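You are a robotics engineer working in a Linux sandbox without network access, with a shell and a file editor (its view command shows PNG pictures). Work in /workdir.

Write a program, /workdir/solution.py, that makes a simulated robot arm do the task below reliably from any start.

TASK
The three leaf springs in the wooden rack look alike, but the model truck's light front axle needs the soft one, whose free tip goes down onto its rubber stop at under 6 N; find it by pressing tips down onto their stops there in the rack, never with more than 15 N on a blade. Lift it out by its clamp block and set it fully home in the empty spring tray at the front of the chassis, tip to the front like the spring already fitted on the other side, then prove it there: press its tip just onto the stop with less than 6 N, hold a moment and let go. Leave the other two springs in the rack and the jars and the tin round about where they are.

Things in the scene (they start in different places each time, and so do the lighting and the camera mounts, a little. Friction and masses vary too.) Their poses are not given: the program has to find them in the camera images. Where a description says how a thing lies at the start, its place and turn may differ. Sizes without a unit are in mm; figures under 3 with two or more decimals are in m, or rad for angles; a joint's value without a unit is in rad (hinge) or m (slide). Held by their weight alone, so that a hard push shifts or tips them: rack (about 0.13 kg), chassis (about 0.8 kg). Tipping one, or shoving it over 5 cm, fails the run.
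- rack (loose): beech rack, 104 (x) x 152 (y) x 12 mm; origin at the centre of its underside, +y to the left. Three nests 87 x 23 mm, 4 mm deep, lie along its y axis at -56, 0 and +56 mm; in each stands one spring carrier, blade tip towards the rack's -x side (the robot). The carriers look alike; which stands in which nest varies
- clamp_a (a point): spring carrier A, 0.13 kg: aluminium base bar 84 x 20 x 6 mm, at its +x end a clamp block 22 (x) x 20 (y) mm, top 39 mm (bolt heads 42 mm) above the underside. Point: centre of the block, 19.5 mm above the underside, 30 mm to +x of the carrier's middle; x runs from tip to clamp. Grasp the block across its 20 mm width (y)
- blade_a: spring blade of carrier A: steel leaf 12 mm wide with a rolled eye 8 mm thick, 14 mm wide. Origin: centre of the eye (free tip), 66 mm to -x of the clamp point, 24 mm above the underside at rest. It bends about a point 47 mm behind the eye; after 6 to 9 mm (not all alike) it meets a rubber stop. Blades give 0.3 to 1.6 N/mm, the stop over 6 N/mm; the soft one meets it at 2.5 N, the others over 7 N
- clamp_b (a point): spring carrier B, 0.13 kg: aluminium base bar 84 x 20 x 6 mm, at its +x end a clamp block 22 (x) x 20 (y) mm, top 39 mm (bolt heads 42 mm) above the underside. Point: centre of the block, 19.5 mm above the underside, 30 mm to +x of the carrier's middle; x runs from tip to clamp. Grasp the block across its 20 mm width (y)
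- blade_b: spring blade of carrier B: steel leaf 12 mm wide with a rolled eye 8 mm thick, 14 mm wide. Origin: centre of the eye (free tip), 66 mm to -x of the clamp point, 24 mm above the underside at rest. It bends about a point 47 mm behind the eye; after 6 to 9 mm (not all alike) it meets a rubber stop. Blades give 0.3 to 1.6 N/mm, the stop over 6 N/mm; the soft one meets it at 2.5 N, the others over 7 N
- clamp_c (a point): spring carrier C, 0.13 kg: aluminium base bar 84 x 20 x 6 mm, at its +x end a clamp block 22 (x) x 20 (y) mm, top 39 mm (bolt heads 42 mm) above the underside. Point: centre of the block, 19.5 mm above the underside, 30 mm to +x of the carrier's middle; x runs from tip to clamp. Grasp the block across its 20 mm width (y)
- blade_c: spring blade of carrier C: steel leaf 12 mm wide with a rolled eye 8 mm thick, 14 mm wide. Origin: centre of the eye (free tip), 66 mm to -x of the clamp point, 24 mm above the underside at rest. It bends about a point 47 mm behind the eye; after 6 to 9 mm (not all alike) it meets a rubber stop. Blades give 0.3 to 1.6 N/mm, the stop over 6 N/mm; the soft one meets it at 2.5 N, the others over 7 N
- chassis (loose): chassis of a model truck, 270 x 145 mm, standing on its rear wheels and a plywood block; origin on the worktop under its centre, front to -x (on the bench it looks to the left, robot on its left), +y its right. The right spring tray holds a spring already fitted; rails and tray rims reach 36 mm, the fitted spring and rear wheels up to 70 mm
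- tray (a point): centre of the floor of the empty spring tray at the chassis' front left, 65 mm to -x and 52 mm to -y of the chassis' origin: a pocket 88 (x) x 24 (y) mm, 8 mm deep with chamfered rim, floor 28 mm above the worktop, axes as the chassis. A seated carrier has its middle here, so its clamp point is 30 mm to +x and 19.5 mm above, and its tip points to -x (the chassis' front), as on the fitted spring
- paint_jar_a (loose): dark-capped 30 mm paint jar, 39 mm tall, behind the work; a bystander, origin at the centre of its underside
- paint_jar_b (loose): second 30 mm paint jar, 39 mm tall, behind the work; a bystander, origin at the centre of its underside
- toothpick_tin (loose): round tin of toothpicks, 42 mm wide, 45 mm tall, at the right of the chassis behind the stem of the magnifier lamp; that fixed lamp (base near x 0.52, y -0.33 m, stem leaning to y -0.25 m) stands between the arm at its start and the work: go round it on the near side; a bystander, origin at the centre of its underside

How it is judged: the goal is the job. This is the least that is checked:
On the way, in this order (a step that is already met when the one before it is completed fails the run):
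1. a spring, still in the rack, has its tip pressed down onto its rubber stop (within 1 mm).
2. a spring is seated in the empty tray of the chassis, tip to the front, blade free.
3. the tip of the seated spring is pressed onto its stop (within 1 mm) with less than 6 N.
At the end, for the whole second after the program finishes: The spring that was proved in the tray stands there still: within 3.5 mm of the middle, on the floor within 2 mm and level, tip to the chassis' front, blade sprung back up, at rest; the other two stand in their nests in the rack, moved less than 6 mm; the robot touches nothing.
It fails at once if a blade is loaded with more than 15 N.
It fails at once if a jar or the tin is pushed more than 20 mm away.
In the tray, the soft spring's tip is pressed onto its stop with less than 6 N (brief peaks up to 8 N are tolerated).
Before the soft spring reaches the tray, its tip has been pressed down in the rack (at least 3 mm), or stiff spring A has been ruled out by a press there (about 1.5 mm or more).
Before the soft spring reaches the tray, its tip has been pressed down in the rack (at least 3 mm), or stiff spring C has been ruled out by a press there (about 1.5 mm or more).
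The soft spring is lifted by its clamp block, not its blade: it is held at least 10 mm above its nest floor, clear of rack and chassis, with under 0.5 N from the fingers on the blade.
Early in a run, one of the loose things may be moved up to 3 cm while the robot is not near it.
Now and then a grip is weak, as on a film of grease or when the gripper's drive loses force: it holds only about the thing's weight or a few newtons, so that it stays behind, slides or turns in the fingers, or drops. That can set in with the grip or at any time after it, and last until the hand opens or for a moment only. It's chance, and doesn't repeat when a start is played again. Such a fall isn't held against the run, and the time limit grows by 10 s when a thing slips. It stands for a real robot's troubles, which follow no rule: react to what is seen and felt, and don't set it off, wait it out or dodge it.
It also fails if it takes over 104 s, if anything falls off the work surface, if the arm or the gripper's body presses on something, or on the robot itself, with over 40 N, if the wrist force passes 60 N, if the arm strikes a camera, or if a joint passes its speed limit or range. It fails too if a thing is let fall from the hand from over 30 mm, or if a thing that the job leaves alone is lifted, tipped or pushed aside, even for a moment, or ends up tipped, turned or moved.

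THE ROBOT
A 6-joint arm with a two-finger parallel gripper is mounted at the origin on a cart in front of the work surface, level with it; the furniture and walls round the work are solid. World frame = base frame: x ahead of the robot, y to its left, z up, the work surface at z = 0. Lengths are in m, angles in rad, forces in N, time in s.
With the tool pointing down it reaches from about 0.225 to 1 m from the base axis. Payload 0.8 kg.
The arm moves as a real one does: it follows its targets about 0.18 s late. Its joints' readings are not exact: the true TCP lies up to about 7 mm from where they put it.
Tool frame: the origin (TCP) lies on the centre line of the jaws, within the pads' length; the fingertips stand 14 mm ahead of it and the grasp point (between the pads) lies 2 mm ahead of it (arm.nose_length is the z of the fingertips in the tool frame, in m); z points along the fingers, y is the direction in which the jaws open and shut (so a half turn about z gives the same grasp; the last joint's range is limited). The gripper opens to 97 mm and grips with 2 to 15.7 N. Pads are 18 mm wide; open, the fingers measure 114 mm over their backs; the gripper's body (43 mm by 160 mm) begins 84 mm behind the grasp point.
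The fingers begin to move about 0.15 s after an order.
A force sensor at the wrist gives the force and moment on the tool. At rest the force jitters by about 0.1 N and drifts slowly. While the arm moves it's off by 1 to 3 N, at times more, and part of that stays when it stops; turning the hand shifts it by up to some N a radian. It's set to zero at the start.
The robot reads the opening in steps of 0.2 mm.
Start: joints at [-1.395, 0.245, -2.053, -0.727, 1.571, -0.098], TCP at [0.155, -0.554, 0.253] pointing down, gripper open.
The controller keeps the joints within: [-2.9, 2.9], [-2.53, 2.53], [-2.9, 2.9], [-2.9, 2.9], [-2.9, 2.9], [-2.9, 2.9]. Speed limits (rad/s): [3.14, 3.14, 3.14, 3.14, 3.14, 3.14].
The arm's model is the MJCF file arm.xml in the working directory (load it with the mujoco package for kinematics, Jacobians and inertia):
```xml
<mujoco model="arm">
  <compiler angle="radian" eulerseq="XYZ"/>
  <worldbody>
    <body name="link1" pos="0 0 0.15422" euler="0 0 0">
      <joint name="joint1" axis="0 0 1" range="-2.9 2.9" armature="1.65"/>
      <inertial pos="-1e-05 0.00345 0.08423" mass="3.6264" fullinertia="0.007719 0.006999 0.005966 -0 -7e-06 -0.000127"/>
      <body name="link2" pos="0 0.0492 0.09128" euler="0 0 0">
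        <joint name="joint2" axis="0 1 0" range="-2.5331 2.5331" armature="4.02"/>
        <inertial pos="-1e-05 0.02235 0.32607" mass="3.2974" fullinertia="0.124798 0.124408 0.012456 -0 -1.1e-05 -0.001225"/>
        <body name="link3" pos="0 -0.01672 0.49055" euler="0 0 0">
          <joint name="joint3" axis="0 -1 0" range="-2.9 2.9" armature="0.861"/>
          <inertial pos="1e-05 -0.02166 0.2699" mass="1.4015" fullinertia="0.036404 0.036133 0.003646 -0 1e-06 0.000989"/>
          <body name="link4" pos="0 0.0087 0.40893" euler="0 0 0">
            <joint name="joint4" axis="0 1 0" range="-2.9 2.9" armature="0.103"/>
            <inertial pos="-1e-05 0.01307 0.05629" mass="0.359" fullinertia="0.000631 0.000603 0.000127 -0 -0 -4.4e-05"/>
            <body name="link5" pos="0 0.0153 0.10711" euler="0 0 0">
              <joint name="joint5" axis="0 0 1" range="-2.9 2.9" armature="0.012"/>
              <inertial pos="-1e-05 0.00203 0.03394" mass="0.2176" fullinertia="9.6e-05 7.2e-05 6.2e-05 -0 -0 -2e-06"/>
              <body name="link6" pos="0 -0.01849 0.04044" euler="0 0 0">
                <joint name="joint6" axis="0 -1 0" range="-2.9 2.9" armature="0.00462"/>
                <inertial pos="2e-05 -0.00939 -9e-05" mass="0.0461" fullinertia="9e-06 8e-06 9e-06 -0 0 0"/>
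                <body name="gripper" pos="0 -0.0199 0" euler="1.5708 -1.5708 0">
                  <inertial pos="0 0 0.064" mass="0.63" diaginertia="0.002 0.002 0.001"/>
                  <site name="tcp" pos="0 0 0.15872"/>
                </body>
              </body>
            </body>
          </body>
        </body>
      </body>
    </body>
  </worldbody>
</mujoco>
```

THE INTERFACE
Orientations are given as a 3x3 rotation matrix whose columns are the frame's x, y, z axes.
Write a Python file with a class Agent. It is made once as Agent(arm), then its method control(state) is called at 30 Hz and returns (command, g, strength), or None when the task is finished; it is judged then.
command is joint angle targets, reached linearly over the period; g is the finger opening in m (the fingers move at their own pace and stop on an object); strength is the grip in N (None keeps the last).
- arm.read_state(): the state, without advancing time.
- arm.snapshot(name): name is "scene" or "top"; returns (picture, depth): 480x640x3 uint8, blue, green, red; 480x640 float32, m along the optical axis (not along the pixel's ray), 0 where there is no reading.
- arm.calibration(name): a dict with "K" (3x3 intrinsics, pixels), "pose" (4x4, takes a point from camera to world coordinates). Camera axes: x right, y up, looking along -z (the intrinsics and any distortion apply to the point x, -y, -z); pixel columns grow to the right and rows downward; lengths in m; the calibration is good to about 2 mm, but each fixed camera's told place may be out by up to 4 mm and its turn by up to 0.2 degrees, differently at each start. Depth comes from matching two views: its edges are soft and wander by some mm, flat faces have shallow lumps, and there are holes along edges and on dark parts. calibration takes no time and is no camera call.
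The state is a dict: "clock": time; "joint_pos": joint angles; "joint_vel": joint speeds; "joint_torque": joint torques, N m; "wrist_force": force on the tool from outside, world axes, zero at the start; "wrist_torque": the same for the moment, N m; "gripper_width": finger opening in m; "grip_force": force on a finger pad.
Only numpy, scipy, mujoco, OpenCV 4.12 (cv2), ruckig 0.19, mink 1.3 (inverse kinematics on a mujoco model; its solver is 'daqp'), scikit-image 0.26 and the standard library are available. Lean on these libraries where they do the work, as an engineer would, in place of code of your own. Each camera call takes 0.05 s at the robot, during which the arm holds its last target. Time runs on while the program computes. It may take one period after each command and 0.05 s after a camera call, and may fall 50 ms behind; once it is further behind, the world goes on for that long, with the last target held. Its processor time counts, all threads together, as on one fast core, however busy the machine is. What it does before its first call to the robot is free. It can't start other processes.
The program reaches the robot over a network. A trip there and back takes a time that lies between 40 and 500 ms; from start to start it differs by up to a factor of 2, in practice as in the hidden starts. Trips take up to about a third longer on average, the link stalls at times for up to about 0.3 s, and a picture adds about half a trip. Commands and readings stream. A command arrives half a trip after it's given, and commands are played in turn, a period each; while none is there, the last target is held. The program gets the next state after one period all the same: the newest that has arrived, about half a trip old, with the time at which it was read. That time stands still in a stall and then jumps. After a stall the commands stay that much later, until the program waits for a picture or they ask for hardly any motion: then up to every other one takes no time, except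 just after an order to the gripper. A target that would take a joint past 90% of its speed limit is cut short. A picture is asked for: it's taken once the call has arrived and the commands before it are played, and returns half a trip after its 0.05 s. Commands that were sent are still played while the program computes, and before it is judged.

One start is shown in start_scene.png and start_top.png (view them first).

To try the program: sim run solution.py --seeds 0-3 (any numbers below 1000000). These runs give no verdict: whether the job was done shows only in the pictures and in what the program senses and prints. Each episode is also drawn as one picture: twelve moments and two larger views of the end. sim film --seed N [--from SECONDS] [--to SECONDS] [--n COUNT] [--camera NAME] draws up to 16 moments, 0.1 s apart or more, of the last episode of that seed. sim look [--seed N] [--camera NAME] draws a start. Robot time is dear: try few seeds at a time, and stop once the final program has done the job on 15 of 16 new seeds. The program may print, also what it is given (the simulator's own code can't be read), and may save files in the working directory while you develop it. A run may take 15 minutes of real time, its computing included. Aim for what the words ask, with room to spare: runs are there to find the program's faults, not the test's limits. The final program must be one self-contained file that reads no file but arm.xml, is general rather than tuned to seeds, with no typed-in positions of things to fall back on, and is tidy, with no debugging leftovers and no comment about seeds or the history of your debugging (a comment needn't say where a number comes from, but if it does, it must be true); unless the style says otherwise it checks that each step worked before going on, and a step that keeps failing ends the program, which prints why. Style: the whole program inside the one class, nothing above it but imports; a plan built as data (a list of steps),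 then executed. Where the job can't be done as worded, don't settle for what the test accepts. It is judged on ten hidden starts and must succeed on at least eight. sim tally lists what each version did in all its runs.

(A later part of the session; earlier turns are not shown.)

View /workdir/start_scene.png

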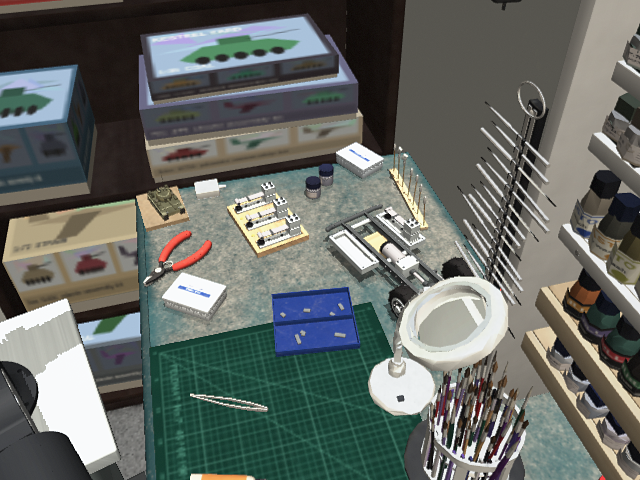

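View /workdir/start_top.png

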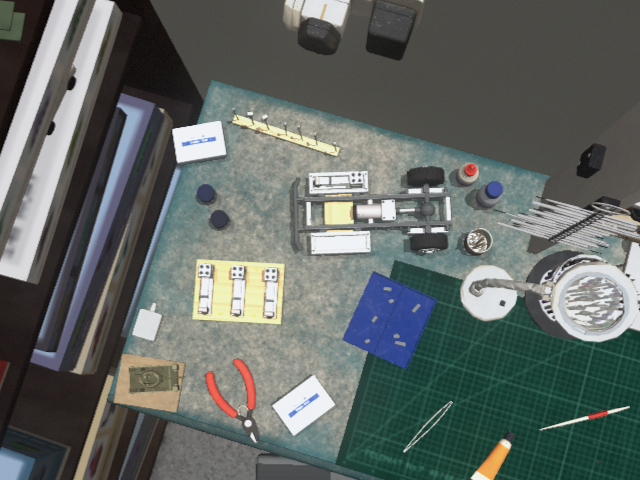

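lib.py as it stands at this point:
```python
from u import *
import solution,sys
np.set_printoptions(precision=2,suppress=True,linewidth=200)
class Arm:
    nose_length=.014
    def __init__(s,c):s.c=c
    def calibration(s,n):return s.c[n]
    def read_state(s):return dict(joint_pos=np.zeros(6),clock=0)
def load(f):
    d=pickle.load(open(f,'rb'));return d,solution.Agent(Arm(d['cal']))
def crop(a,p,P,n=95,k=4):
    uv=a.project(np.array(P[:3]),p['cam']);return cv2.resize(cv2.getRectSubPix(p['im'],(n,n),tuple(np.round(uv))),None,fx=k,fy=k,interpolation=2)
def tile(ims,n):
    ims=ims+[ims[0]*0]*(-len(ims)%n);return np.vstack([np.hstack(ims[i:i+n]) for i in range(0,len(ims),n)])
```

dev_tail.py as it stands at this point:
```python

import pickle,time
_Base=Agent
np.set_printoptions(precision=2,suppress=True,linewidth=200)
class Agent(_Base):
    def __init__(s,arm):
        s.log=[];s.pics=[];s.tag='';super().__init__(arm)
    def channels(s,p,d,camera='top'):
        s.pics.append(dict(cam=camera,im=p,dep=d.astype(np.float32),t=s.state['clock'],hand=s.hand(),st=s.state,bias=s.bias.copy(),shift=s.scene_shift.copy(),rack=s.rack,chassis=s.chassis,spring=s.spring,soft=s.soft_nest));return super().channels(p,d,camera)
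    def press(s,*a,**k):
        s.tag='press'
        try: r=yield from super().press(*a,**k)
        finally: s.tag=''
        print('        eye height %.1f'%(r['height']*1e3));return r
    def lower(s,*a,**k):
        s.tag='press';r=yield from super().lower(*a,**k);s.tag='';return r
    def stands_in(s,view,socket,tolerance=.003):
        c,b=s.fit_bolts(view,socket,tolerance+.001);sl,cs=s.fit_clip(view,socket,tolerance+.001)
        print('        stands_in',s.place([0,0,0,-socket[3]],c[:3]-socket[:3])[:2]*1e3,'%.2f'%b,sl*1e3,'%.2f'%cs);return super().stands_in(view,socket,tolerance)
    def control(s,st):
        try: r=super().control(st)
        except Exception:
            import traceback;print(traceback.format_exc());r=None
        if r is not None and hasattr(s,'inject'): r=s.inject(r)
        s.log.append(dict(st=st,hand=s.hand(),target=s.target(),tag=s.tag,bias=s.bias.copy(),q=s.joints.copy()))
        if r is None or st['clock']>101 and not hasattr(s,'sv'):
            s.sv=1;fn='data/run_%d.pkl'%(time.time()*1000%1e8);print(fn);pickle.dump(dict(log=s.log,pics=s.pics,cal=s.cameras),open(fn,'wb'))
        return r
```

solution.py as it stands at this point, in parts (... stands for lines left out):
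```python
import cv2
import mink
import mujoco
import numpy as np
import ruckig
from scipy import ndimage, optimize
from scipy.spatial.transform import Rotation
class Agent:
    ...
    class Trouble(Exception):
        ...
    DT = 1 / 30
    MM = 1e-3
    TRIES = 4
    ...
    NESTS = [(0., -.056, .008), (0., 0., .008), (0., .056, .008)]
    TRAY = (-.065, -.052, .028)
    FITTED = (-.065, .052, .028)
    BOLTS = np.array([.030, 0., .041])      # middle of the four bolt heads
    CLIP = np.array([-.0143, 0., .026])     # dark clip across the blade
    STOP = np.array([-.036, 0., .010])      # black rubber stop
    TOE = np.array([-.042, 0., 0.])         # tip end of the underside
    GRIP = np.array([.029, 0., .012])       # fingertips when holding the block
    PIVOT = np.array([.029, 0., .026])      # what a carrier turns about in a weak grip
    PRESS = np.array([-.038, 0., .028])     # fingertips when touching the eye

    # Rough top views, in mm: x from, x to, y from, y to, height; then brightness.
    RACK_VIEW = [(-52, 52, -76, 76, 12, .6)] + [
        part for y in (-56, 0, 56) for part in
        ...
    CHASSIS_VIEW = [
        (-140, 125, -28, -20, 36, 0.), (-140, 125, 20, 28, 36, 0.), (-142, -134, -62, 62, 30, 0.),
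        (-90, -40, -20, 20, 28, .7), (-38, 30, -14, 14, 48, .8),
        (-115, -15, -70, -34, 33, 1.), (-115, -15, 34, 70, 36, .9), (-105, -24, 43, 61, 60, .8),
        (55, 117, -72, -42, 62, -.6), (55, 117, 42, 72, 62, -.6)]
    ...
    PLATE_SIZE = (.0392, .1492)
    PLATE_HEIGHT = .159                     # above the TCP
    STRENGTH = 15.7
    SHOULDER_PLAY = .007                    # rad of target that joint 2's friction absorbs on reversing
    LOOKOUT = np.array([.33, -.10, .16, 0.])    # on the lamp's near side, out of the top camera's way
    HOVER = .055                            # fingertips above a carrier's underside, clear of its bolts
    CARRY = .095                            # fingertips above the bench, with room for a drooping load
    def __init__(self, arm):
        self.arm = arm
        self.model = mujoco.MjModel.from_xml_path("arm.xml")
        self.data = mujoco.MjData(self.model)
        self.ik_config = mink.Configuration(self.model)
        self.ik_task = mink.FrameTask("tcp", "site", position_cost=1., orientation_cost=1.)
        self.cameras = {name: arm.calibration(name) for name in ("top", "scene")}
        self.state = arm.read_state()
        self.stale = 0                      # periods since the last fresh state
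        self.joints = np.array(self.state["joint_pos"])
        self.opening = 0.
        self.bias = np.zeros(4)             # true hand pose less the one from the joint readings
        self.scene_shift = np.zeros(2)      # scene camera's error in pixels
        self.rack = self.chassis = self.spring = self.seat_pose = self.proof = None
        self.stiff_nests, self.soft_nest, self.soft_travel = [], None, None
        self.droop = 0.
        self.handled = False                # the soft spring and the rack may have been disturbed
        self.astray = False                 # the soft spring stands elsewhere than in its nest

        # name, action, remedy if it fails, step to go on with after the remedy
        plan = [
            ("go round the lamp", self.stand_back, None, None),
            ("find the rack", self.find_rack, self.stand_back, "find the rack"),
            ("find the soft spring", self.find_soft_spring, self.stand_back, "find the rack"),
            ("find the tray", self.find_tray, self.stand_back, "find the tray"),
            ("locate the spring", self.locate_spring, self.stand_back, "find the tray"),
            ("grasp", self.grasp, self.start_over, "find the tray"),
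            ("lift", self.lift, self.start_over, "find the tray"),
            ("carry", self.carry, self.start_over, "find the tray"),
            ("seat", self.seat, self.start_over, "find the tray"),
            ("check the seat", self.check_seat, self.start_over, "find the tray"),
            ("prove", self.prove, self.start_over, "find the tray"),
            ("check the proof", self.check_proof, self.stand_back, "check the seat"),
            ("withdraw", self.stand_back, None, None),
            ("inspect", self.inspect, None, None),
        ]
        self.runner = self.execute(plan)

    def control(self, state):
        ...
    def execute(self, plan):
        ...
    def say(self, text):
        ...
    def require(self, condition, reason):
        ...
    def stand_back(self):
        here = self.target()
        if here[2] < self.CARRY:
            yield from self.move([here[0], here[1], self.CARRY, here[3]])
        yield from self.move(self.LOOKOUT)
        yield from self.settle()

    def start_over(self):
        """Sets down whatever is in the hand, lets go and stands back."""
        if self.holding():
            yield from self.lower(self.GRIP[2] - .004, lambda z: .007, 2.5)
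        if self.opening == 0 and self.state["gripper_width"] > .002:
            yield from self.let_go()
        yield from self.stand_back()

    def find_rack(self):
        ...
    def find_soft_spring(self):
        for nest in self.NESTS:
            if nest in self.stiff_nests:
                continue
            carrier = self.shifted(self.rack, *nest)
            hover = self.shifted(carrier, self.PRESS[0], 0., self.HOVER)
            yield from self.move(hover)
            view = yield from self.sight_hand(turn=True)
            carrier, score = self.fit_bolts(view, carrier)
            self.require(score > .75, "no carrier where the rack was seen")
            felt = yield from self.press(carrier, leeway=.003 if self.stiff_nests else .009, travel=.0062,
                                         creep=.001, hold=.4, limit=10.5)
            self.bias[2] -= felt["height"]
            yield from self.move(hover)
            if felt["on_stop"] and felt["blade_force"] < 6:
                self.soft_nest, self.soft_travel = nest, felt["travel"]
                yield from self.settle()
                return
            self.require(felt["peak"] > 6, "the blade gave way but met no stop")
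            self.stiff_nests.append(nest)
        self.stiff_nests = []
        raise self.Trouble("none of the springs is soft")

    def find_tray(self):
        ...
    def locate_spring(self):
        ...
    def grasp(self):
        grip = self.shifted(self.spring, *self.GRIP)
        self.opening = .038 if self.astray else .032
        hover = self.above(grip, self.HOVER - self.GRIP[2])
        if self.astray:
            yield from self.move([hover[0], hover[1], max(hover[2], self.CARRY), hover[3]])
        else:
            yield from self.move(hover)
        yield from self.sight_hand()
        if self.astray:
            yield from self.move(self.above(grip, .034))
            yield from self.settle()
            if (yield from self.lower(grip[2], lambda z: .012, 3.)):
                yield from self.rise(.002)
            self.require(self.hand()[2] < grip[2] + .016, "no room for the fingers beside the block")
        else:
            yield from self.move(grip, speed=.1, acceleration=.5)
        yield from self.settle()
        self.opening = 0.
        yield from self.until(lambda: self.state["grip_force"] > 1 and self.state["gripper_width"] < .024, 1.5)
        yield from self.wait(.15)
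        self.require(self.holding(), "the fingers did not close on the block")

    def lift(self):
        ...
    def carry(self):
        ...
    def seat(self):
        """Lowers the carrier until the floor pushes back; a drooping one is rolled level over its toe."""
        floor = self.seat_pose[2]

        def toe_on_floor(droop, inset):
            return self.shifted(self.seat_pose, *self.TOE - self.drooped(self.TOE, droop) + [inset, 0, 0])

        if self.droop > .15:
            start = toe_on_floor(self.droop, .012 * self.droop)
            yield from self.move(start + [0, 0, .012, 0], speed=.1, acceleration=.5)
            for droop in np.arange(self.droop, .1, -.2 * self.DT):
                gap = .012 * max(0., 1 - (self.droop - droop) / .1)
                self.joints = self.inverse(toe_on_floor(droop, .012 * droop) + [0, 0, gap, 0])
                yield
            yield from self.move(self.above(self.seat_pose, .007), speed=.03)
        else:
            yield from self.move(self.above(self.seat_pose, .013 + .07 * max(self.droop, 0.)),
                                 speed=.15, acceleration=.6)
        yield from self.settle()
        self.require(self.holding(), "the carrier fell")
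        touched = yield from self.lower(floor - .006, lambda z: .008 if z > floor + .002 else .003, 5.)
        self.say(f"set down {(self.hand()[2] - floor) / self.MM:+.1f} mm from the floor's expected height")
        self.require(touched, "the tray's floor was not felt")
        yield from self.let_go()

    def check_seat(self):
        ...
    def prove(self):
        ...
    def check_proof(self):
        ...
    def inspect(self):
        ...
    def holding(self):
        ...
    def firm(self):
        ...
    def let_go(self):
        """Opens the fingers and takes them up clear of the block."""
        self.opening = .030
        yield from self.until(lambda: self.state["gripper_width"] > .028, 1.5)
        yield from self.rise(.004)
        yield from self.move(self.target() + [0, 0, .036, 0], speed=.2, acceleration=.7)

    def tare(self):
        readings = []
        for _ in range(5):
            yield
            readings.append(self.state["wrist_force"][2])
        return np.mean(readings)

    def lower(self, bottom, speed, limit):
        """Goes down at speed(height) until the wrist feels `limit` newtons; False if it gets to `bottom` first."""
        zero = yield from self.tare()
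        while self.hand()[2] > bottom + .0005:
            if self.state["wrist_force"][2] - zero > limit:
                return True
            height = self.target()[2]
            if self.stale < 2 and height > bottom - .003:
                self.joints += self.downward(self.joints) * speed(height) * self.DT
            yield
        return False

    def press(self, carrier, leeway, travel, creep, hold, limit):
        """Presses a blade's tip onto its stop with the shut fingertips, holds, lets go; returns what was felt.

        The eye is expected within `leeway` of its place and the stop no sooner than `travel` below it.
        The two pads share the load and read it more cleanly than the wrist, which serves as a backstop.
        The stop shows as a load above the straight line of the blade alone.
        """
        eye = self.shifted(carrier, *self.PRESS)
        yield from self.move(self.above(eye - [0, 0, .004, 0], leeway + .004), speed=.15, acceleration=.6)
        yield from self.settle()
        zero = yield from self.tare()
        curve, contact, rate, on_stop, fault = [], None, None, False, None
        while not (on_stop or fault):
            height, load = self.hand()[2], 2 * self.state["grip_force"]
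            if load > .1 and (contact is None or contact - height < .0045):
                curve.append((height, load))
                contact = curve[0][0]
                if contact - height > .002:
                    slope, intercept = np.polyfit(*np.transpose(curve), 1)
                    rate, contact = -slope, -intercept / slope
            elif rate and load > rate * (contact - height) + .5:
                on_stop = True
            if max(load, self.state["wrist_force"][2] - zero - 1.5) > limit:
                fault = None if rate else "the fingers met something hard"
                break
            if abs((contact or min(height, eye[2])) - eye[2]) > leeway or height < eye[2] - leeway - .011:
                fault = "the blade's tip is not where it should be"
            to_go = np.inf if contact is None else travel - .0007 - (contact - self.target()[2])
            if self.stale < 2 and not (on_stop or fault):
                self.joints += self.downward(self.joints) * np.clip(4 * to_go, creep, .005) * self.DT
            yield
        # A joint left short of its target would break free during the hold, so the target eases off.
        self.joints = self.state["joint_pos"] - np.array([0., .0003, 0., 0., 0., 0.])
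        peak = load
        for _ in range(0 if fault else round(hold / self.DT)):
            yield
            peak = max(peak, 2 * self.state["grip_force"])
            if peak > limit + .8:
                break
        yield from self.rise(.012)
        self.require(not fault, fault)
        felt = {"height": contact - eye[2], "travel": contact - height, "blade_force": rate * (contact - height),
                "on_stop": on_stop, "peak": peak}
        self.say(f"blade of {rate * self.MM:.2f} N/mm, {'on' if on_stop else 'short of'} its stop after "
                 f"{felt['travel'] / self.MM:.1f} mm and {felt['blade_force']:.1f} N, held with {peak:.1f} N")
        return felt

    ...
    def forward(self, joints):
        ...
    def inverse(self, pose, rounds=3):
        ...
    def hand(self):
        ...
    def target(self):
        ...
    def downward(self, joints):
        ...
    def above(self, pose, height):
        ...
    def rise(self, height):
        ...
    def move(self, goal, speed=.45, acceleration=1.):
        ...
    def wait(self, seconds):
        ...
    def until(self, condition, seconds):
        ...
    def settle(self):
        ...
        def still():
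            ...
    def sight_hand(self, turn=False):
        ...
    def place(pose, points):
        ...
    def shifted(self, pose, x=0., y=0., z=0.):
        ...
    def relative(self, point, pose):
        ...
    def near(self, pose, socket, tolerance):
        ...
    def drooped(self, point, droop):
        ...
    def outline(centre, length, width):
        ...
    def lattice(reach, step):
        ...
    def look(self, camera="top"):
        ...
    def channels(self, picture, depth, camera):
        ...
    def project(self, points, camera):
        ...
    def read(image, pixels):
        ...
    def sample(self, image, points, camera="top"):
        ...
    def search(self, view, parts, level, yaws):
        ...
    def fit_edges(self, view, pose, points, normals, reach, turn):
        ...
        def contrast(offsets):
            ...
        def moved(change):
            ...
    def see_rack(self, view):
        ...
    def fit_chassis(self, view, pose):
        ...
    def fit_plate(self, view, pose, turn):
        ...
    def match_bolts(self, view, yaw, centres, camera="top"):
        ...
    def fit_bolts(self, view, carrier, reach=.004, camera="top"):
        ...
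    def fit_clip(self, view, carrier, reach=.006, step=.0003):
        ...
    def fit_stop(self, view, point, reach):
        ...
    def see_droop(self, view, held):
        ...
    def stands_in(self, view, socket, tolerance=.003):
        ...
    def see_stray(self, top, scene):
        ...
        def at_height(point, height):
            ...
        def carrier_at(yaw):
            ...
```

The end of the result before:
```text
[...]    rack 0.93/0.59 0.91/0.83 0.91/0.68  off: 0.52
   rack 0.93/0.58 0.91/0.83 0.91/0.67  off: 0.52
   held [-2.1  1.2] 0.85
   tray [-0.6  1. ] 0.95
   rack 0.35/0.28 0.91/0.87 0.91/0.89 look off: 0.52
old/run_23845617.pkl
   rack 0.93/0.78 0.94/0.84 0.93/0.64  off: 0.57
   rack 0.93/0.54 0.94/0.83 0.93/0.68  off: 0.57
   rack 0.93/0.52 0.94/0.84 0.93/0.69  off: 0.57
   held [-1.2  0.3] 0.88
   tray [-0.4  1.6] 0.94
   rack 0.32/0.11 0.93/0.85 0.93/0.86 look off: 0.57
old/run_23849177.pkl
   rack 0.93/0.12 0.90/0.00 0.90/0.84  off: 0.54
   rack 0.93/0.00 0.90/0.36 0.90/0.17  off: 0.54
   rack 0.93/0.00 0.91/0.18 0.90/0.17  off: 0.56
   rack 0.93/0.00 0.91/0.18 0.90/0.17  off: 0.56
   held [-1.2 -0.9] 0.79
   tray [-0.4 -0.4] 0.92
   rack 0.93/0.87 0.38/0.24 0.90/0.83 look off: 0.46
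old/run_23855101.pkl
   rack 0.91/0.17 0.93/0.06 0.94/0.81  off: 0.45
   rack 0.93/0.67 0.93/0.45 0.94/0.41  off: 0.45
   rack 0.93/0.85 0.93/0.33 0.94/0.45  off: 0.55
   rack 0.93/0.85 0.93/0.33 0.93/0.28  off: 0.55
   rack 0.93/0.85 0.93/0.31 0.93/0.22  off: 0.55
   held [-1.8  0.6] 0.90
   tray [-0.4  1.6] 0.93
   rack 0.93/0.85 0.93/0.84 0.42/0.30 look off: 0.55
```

```bash
cd /workdir; cat > v14.py <<'E'
from lib import *
for f in sorted(glob.glob('data/run_*')):
    d,a=load(f);L=d['log'];k=[i for i,l in enumerate(L) if l['tag']=='press' and l['target'][3]<-1 and l['st']['gripper_width']>.019]
    if not k:continue
    t=a.shifted(d['pics'][-1]['chassis'],*a.TRAY);print(f)
    for i in list(range(k[0],k[-1],14))+[k[-1]+j for j in(0,6,12,18,24,30)]:
        l=L[i];print('  ',a.relative(l['hand'],t)*1e3-a.GRIP*1e3,a.relative(l['target'],t)*1e3-a.GRIP*1e3,'%.1f'%((l['hand'][3]-t[3])*1e3),l['st']['wrist_force']-L[k[0]]['st']['wrist_force'],'%.1f'%(l['st']['gripper_width']*1e3))
E
python v14.py | head -70;  python v14.py | tail -14
```

```text
data/run_23922593.pkl
   [ 2.36 -0.9  16.21] [ 2.36 -1.01 15.79] -0.3 [0. 0. 0.] 19.9
   [ 2.36 -0.95 15.59] [ 2.37 -0.9  13.13] -0.0 [ 0.02  0.5  -0.39] 19.9
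   [ 2.34 -0.84 12.22] [ 2.38 -0.78  9.39] 0.0 [-0.2   0.08 -0.59] 19.9
   [ 2.38 -0.73  8.49] [ 2.39 -0.68  5.66] -0.0 [-0.34  0.74 -0.15] 19.9
   [ 2.4  -0.59  4.75] [ 2.4  -0.62  1.93] -0.0 [-0.31  0.14 -0.01] 19.9
   [ 2.39 -0.58  1.59] [ 2.4  -0.6   0.53] 0.0 [-0.05  0.05 -0.08] 19.9
   [ 2.37 -0.53  0.2 ] [ 2.4  -0.59 -0.87] -0.0 [ 0.13  0.34 -0.23] 19.9
   [ 2.43 -0.11 -0.48] [ 2.4  -0.59 -2.17] 0.4 [-1.04  0.52  4.33] 19.9
   [ 2.43  0.14 -0.55] [ 2.4  -0.59 -2.17] 0.4 [-3.27  0.81  9.7 ] 19.9
   [ 2.42 -0.04 -1.28] [ 2.4  -0.59 -2.17] 0.4 [0.05 0.16 1.48] 24.9
   [ 2.41 -0.46 -2.38] [2.53 0.86 2.02] 0.3 [-0.08  0.22  1.33] 29.9
   [ 2.39 -0.47 -2.42] [ 2.4  -0.62  1.83] 0.4 [-0.18  0.23  1.2 ] 30.0
   [ 2.37 -0.58 -1.66] [ 2.4  -0.62  8.88] 0.4 [0.13 0.48 0.8 ] 30.0
data/run_23929479.pkl
   [ 2.4  -1.02 13.5 ] [ 2.34 -1.17 13.  ] -0.2 [0. 0. 0.] 19.9
   [ 2.37 -1.18 12.82] [ 2.36 -1.09 10.33] -0.0 [ 0.3  -0.57 -0.7 ] 19.9
   [ 2.38 -1.04  9.41] [ 2.38 -0.99  6.6 ] -0.0 [ 0.8  -0.06 -0.65] 19.9
   [ 2.4  -0.91  5.76] [ 2.39 -0.93  2.86] -0.0 [ 0.    0.36 -0.61] 19.9
   [ 2.39 -0.88  2.13] [ 2.4  -0.91  0.8 ] -0.1 [-0.28  0.03 -0.38] 19.9
   [ 2.34 -0.81  0.54] [ 2.4 -0.9 -0.6] -0.0 [-0.48  0.08 -0.18] 19.9
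   [ 2.4  -0.65 -0.63] [ 2.4  -0.89 -2.  ] -0.0 [-0.45  0.1   1.38] 19.9
   [ 2.43 -0.38 -0.65] [ 2.4  -0.89 -2.5 ] -0.0 [-1.25  0.31  4.75] 19.9
   [ 2.47 -0.27 -0.7 ] [ 2.4  -0.89 -2.5 ] -0.0 [-5.13  1.14 10.48] 19.9
   [ 2.46 -0.33 -1.27] [ 2.4  -0.89 -2.5 ] 0.4 [ 0.42 -0.07  1.31] 23.1
   [ 2.33 -0.88 -2.84] [2.7  0.53 1.91] 0.4 [ 0.33 -0.24  1.24] 29.9
   [ 2.34 -0.86 -2.83] [ 2.4  -0.91  1.5 ] 0.4 [ 0.18 -0.31  1.18] 30.0
   [ 2.34 -0.85 -2.83] [ 2.4  -0.91  8.55] 0.4 [ 0.07 -0.17  1.13] 30.0
data/run_23932793.pkl
   [ 1.46 -1.9  13.23] [ 1.53 -1.77 13.  ] -0.1 [0. 0. 0.] 19.9
   [ 1.44 -1.71 12.73] [ 1.52 -1.68 10.33] 0.0 [ 0.12 -0.45  0.12] 19.9
   [ 1.46 -1.67  9.3 ] [ 1.51 -1.6   6.86] -0.0 [-0.11  0.   -0.09] 19.9
   [ 1.5  -1.59  6.05] [ 1.5  -1.53  3.13] 0.0 [0.03 0.06 0.06] 19.9
   [ 1.51 -1.53  2.28] [ 1.5  -1.51  0.9 ] 0.1 [-0.24  0.17  0.34] 19.9
   [ 1.48 -1.5   0.6 ] [ 1.5 -1.5 -0.5] 0.1 [-0.23 -0.24  0.85] 19.9
   [ 1.41 -0.8  -0.02] [ 1.5  -1.49 -1.9 ] 0.1 [-0.72  0.25  4.22] 19.9
   [ 1.43 -0.67 -0.03] [ 1.5  -1.49 -2.  ] 0.0 [-0.92  0.27  4.62] 19.9
   [ 1.37 -0.13 -0.06] [ 1.5  -1.49 -2.  ] 0.0 [-1.66  0.13  8.07] 19.9
   [ 1.35 -0.05 -0.48] [ 1.5  -1.49 -2.  ] 0.2 [-0.88 -0.09  0.93] 21.6
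   [ 1.39 -0.43 -1.81] [ 1.35 -0.04  2.4 ] 0.2 [-0.19  0.52  1.98] 29.9
   [ 1.41 -0.39 -1.77] [ 1.47 -1.22  2.08] 0.2 [-0.11  0.38  2.12] 30.0
   [ 1.43 -0.72 -1.81] [ 1.5  -1.52  6.25] 0.2 [-0.16  0.25  1.85] 30.0
data/run_23933732.pkl
   [ 2.7  -1.03 13.49] [ 2.69 -1.21 13.  ] -0.1 [0. 0. 0.] 19.9
   [ 2.78 -1.17 12.54] [ 2.69 -1.12 10.33] -0.1 [-0.01 -0.14  0.33] 19.9
   [ 2.76 -1.05  9.15] [ 2.7  -1.01  6.6 ] -0.1 [-0.11 -0.25 -0.11] 19.9
   [ 2.77 -0.91  5.46] [ 2.7  -0.94  2.86] -0.1 [-0.46  0.05  0.13] 19.9
   [ 2.77 -0.87  1.89] [ 2.7  -0.91  0.8 ] -0.1 [-0.16  0.21 -0.02] 19.9
   [ 2.69 -0.84  0.44] [ 2.7  -0.89 -0.6 ] -0.0 [-0.28  0.35  0.55] 19.9
   [ 2.68 -0.45 -0.43] [ 2.7  -0.89 -2.  ] -0.0 [-1.11 -0.06  4.85] 19.9
   [ 2.72 -0.36 -0.97] [ 2.7  -0.89 -2.  ] 0.3 [-0.56 -0.19  5.59] 19.9
   [ 2.7  -0.7  -2.15] [ 2.7  -0.89 -2.  ] 0.4 [-0.13 -0.04  1.89] 27.9
   [ 2.7  -0.76 -2.29] [2.76 0.56 2.1 ] 0.3 [-0.54  0.25  1.84] 29.9
   [ 2.68 -0.76 -2.28] [ 2.7  -0.92  2.03] 0.4 [-0.4   0.18  1.75] 30.0
   [ 2.69 -0.74 -0.29] [ 2.7  -0.92 12.46] 0.4 [-0.23  0.45  1.37] 30.0
data/run_23961102.pkl
   [ 0.56 -1.05 13.44] [ 0.52 -1.18 13.  ] -0.3 [0. 0. 0.] 19.9
   [ 0.55 -1.13 12.66] [ 0.55 -1.1  10.33] -0.1 [-0.01  0.08  0.04] 19.9
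   [ 0.57 -1.01  9.1 ] [ 0.57 -1.    6.6 ] -0.0 [-0.33  0.06 -0.1 ] 19.9
   [ 0.6  -0.91  5.43] [ 0.59 -0.93  2.86] -0.1 [-0.81 -0.21 -0.01] 19.9
   [ 0.62 -0.87  1.89] [ 0.6  -0.91  0.8 ] -0.1 [-0.55 -0.26 -0.09] 19.9
   [ 0.64 -0.83  0.44] [ 0.6 -0.9 -0.6] 0.3 [-0.12 -0.27 -0.33] 19.9
   [ 0.73 -0.48 -0.45] [ 0.6  -0.89 -2.  ] 0.3 [-0.99  0.3   3.3 ] 19.9
   [ 0.76 -0.4  -0.49] [ 0.6  -0.89 -2.2 ] 0.3 [-0.93  0.28  4.68] 19.9
   [ 0.89  0.15 -0.51] [ 0.6  -0.89 -2.2 ] 0.4 [-1.39  0.21  7.6 ] 19.9
   [ 0.8  -0.21 -1.68] [ 0.6  -0.89 -2.2 ] 0.4 [-0.34 -0.29  1.81] 27.9
   [ 0.75 -0.37 -2.21] [0.99 0.51 2.1 ] 0.3 [-0.58 -0.17  1.46] 29.9
   [ 0.77 -0.38 -2.22] [ 0.59 -0.92  1.83] 0.3 [-0.48 -0.22  1.68] 30.0
   [ 0.72 -0.5  -0.51] [ 0.59 -0.92 12.26] 0.3 [-0.3  -0.44  1.36] 30.0
data/run_23970974.pkl
   [ 1.14 -0.74 -2.89] [ 1.2  -0.91  1.67] 0.5 [-0.13  0.53  1.19] 30.0
data/run_23977468.pkl
   [-0.   -0.16 13.44] [-0.02 -0.28 13.  ] -0.2 [0. 0. 0.] 19.9
   [-0.01 -0.27 12.9 ] [-0.01 -0.19 10.33] -0.0 [-0.06  0.33 -0.06] 19.9
   [ 0.   -0.14  9.88] [-0.01 -0.1   6.6 ] -0.0 [-0.04  0.36 -0.11] 19.9
   [-0.01  0.16  6.32] [-0.   -0.03  2.86] -0.0 [-0.62 -0.21  1.74] 19.9
   [-0.06  0.21  2.48] [-0.   -0.01  0.8 ] 0.3 [ 0.22 -0.68  3.47] 19.9
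   [-0.04  0.15  0.67] [ 0.   0.  -0.6] 0.3 [ 0.24 -0.68  4.3 ] 19.9
   [-0.04  0.19  0.4 ] [ 0.    0.01 -0.9 ] 0.3 [ 0.14 -0.89  4.91] 19.9
   [-0.04  0.39  0.28] [ 0.    0.01 -0.9 ] 0.3 [-1.12 -0.57  7.14] 19.9
   [-0.08  0.21 -0.25] [ 0.    0.01 -0.9 ] 0.4 [-1.34 -0.09  0.33] 21.6
   [-0.08 -0.13 -1.54] [0.09 1.45 3.48] 0.4 [-0.23 -0.06  1.02] 29.9
   [-0.09 -0.1  -1.51] [0.02 0.26 3.17] 0.4 [-0.08  0.06  1.09] 30.0
   [-0.07 -0.01 -1.22] [-0.   -0.03  7.35] 0.3 [ 0.67 -0.26  0.97] 30.0
```

```bash
cd /workdir; python - <<'E'
s=open('solution.py').read()
def R(a,b):
    global s
    assert s.count(a)==1,a
    s=s.replace(a,b)
R('''        # A joint left short of its target would break free during the hold, so the target eases off.
        self.joints = self.state["joint_pos"] - np.array([0., .0003, 0., 0., 0., 0.])
''','''        self.ease()
''')
R('''    def tare(self):''','''    def ease(self):
        """Takes the target back to where the arm is: a joint left short of it would break free and push."""
        self.joints = self.state["joint_pos"] - np.array([0., .0003, 0., 0., 0., 0.])

    def tare(self):''')
a=s.index('    def lower(');b=s.index('    def press(')
s=s[:a]+'''    def lower(self, bottom, speed, limit):
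        """Goes down until the wrist feels `limit` newtons; False if it gets to `bottom` first."""
        while self.hand()[2] > bottom:
            if self.state["wrist_force"][2] - self.zero > limit:
                self.ease()
                return True
            if self.stale < 2:
                if self.target()[2] < bottom - .006:
                    break
                self.joints += self.downward(self.joints) * speed * self.DT
            yield
        return False

'''+s[b:]
R('''        return np.mean(readings)
''','''        self.zero = np.mean(readings)
''')
R('''        zero = yield from self.tare()
        curve''','''        yield from self.tare()
        curve''')
R('''[2] - zero - 1.5''','''[2] - self.zero - 1.5''')
R('''            yield from self.lower(self.GRIP[2] - .004, lambda z: .007, 2.5)''','''            yield from self.settle()
            yield from self.tare()
            yield from self.lower(.006, .007, 2.5)''')
R('''            if (yield from self.lower(grip[2], lambda z: .012, 3.)):
                yield from self.rise(.002)''','''            yield from self.tare()
            if (yield from self.lower(grip[2] + .003, .010, 2.5)):
                yield from self.rise(.002)''')
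R('''        touched = yield from self.lower(floor - .006, lambda z: .008 if z > floor + .002 else .003, 5.)
''','''        yield from self.tare()
        touched = ((yield from self.lower(floor + .004, .007, 5.5))
                   or (yield from self.lower(floor + .0015, .003, 5.5))
                   or (yield from self.lower(floor - .005, .003, 2.8)))
''')
R('''        self.opening = 0.
        self.bias''','''        self.opening = 0.
        self.zero = 0.                      # vertical wrist force with nothing touched
        self.bias''')
R("np.array([.029, 0., .012])","np.array([.029, 0., .013])")
open('solution.py','w').write(s)
t=open('dev_tail.py').read()
t=t.replace("s.tag='press';r=yield from super().lower(*a,**k);s.tag='';return r","return (yield from super().lower(*a,**k))")
open('dev_tail.py','w').write(t)
E
cat > inj.py <<'E'
    def find_soft_spring(s):
        s.rng=np.random.default_rng(time.time_ns());s.soft_nest=s.NESTS[s.rng.integers(3)];s.soft_travel=.0075;s.bias[2]=.0017
        yield from s.move(s.shifted(s.shifted(s.rack,*s.soft_nest),s.PRESS[0],0,s.HOVER));yield from s.sight_hand(True);yield from s.wait(2.5)
    def prove(s):
        yield
        s.proof=dict(on_stop=True,peak=3)
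    def carry(s):
        if not hasattr(s,'t0'):s.t0=s.state['clock']+s.rng.uniform(*WHEN)
        return (yield from super().carry())
    def inject(s,r):
        if hasattr(s,'t0') and 0<s.state['clock']-s.t0<LONG:
            if not hasattr(s,'said'):s.said=1;print('inject at',s.state['clock'],s.hand()*1e3)
            s.gl=getattr(s,'gl',[])+[round(s.state['grip_force'],1)]
            return r[0],G,2.
        if getattr(s,'gl',0):print('grip',s.gl[::3]);s.gl=0
        return r
E
mv data/run_* old/; (echo "WHEN=(.3,2.2);LONG=1.;G=.0199"; cat solution.py dev_tail.py inj.py) > dev.py; sim run dev.py --seeds 20-23 | grep -v drawn
```

```text
seed 20: ran (29.46 s, 0.58 s of it while the program computed)
  peaks (forces smoothed over 0.04 s; joint_speed as a share of its limit): {'wrist_N': 6.52, 'joint_speed': 0.66}
  printed:
    inject at 14.8167 [512.04 136.64  96.42 -84.31]
    grip [15.6, 15.6, 2.0, 2.0, 2.0, 2.0, 2.0, 2.0, 2.0, 2.0]
     17.1 s  over the tray: droop -3 deg, off by [-1.8  0.9] mm in the hand (match 0.83)
     21.5 s  set down -0.5 mm from the floor's expected height
            stands_in [-0.2  1. ] 0.91 [ 0.5 -0.1] 0.85
            stands_in [0.2 0. ] 0.92 [ 0.2 -0.4] 0.88
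            stands_in [0.6 0.6] 0.94 [ 0.5 -0.1] 0.88
     27.7 s  done
    data/run_24122313.pkl
seed 21: ran (28.42 s, 0.59 s of it while the program computed)
  peaks (forces smoothed over 0.04 s; joint_speed as a share of its limit): {'wrist_N': 4.02, 'joint_speed': 0.68}
  printed:
    inject at 14.7667 [ 601.97  130.85   94.68 -349.73]
    grip [15.6, 15.6, 2.0, 2.0, 2.0, 2.0, 2.0, 2.0, 2.0, 2.0]
     16.9 s  over the tray: droop 1 deg, off by [-2.7  0.3] mm in the hand (match 0.85)
     20.7 s  set down +1.4 mm from the floor's expected height
            stands_in [-0.8  1.2] 0.90 [-0.1  1.1] 0.84
            stands_in [1.  0.2] 0.92 [ 1.1 -0.1] 0.84
            stands_in [0.6 1.4] 0.91 [0.5 0.2] 0.82
     26.7 s  done
    data/run_24121936.pkl
seed 22: ran (27.57 s, 0.53 s of it while the program computed)
  peaks (forces smoothed over 0.04 s; joint_speed as a share of its limit): {'wrist_N': 2.68, 'joint_speed': 0.71}
  printed:
    inject at 13.1 [543.87  94.98  92.41 120.15]
    grip [15.7, 15.7, 2.0, 2.0, 2.0, 2.0, 2.0, 2.0, 2.0, 2.0]
     15.8 s  over the tray: droop -0 deg, off by [-2.4  0.9] mm in the hand (match 0.86)
     19.9 s  set down +0.2 mm from the floor's expected height
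            stands_in [-0.8  1.2] 0.94 [-0.7  2. ] 0.84
            stands_in [-0.  -0.6] 0.93 [ 0.2 -1. ] 0.84
            stands_in [0.2 0.6] 0.93 [0.2 1.4] 0.85
     25.9 s  done
    data/run_24124650.pkl
seed 23: ran (52.68 s, 0.92 s of it while the program computed)
  peaks (forces smoothed over 0.04 s; joint_speed as a share of its limit): {'wrist_N': 7.5, 'joint_speed': 0.71}
  printed:
     13.1 s  'lift' failed: the carrier slipped in the fingers
            stands_in [0.  0.4] 0.91 [0.2 1.1] 0.88
     24.8 s  'lift' failed: the carrier slipped in the fingers
            stands_in [0.6 0.8] 0.92 [0.5 1.4] 0.86
    inject at 36.5583 [ 499.77   33.67   31.59 -226.99]
    grip [15.7, 15.7, 2.0, 2.0, 2.0, 2.0, 2.0, 2.0, 2.0, 2.0]
     40.2 s  over the tray: droop -2 deg, off by [-2.1  1.5] mm in the hand (match 0.86)
     44.8 s  set down -0.8 mm from the floor's expected height
            stands_in [-0.6  1.4] 0.93 [-0.7  0.5] 0.89
            stands_in [0.4 0. ] 0.94 [0.5 0.5] 0.88
            stands_in [0.2 0.6] 0.92 [0.2 1.1] 0.88
     51.0 s  done
    data/run_24147377.pkl
4 run
```

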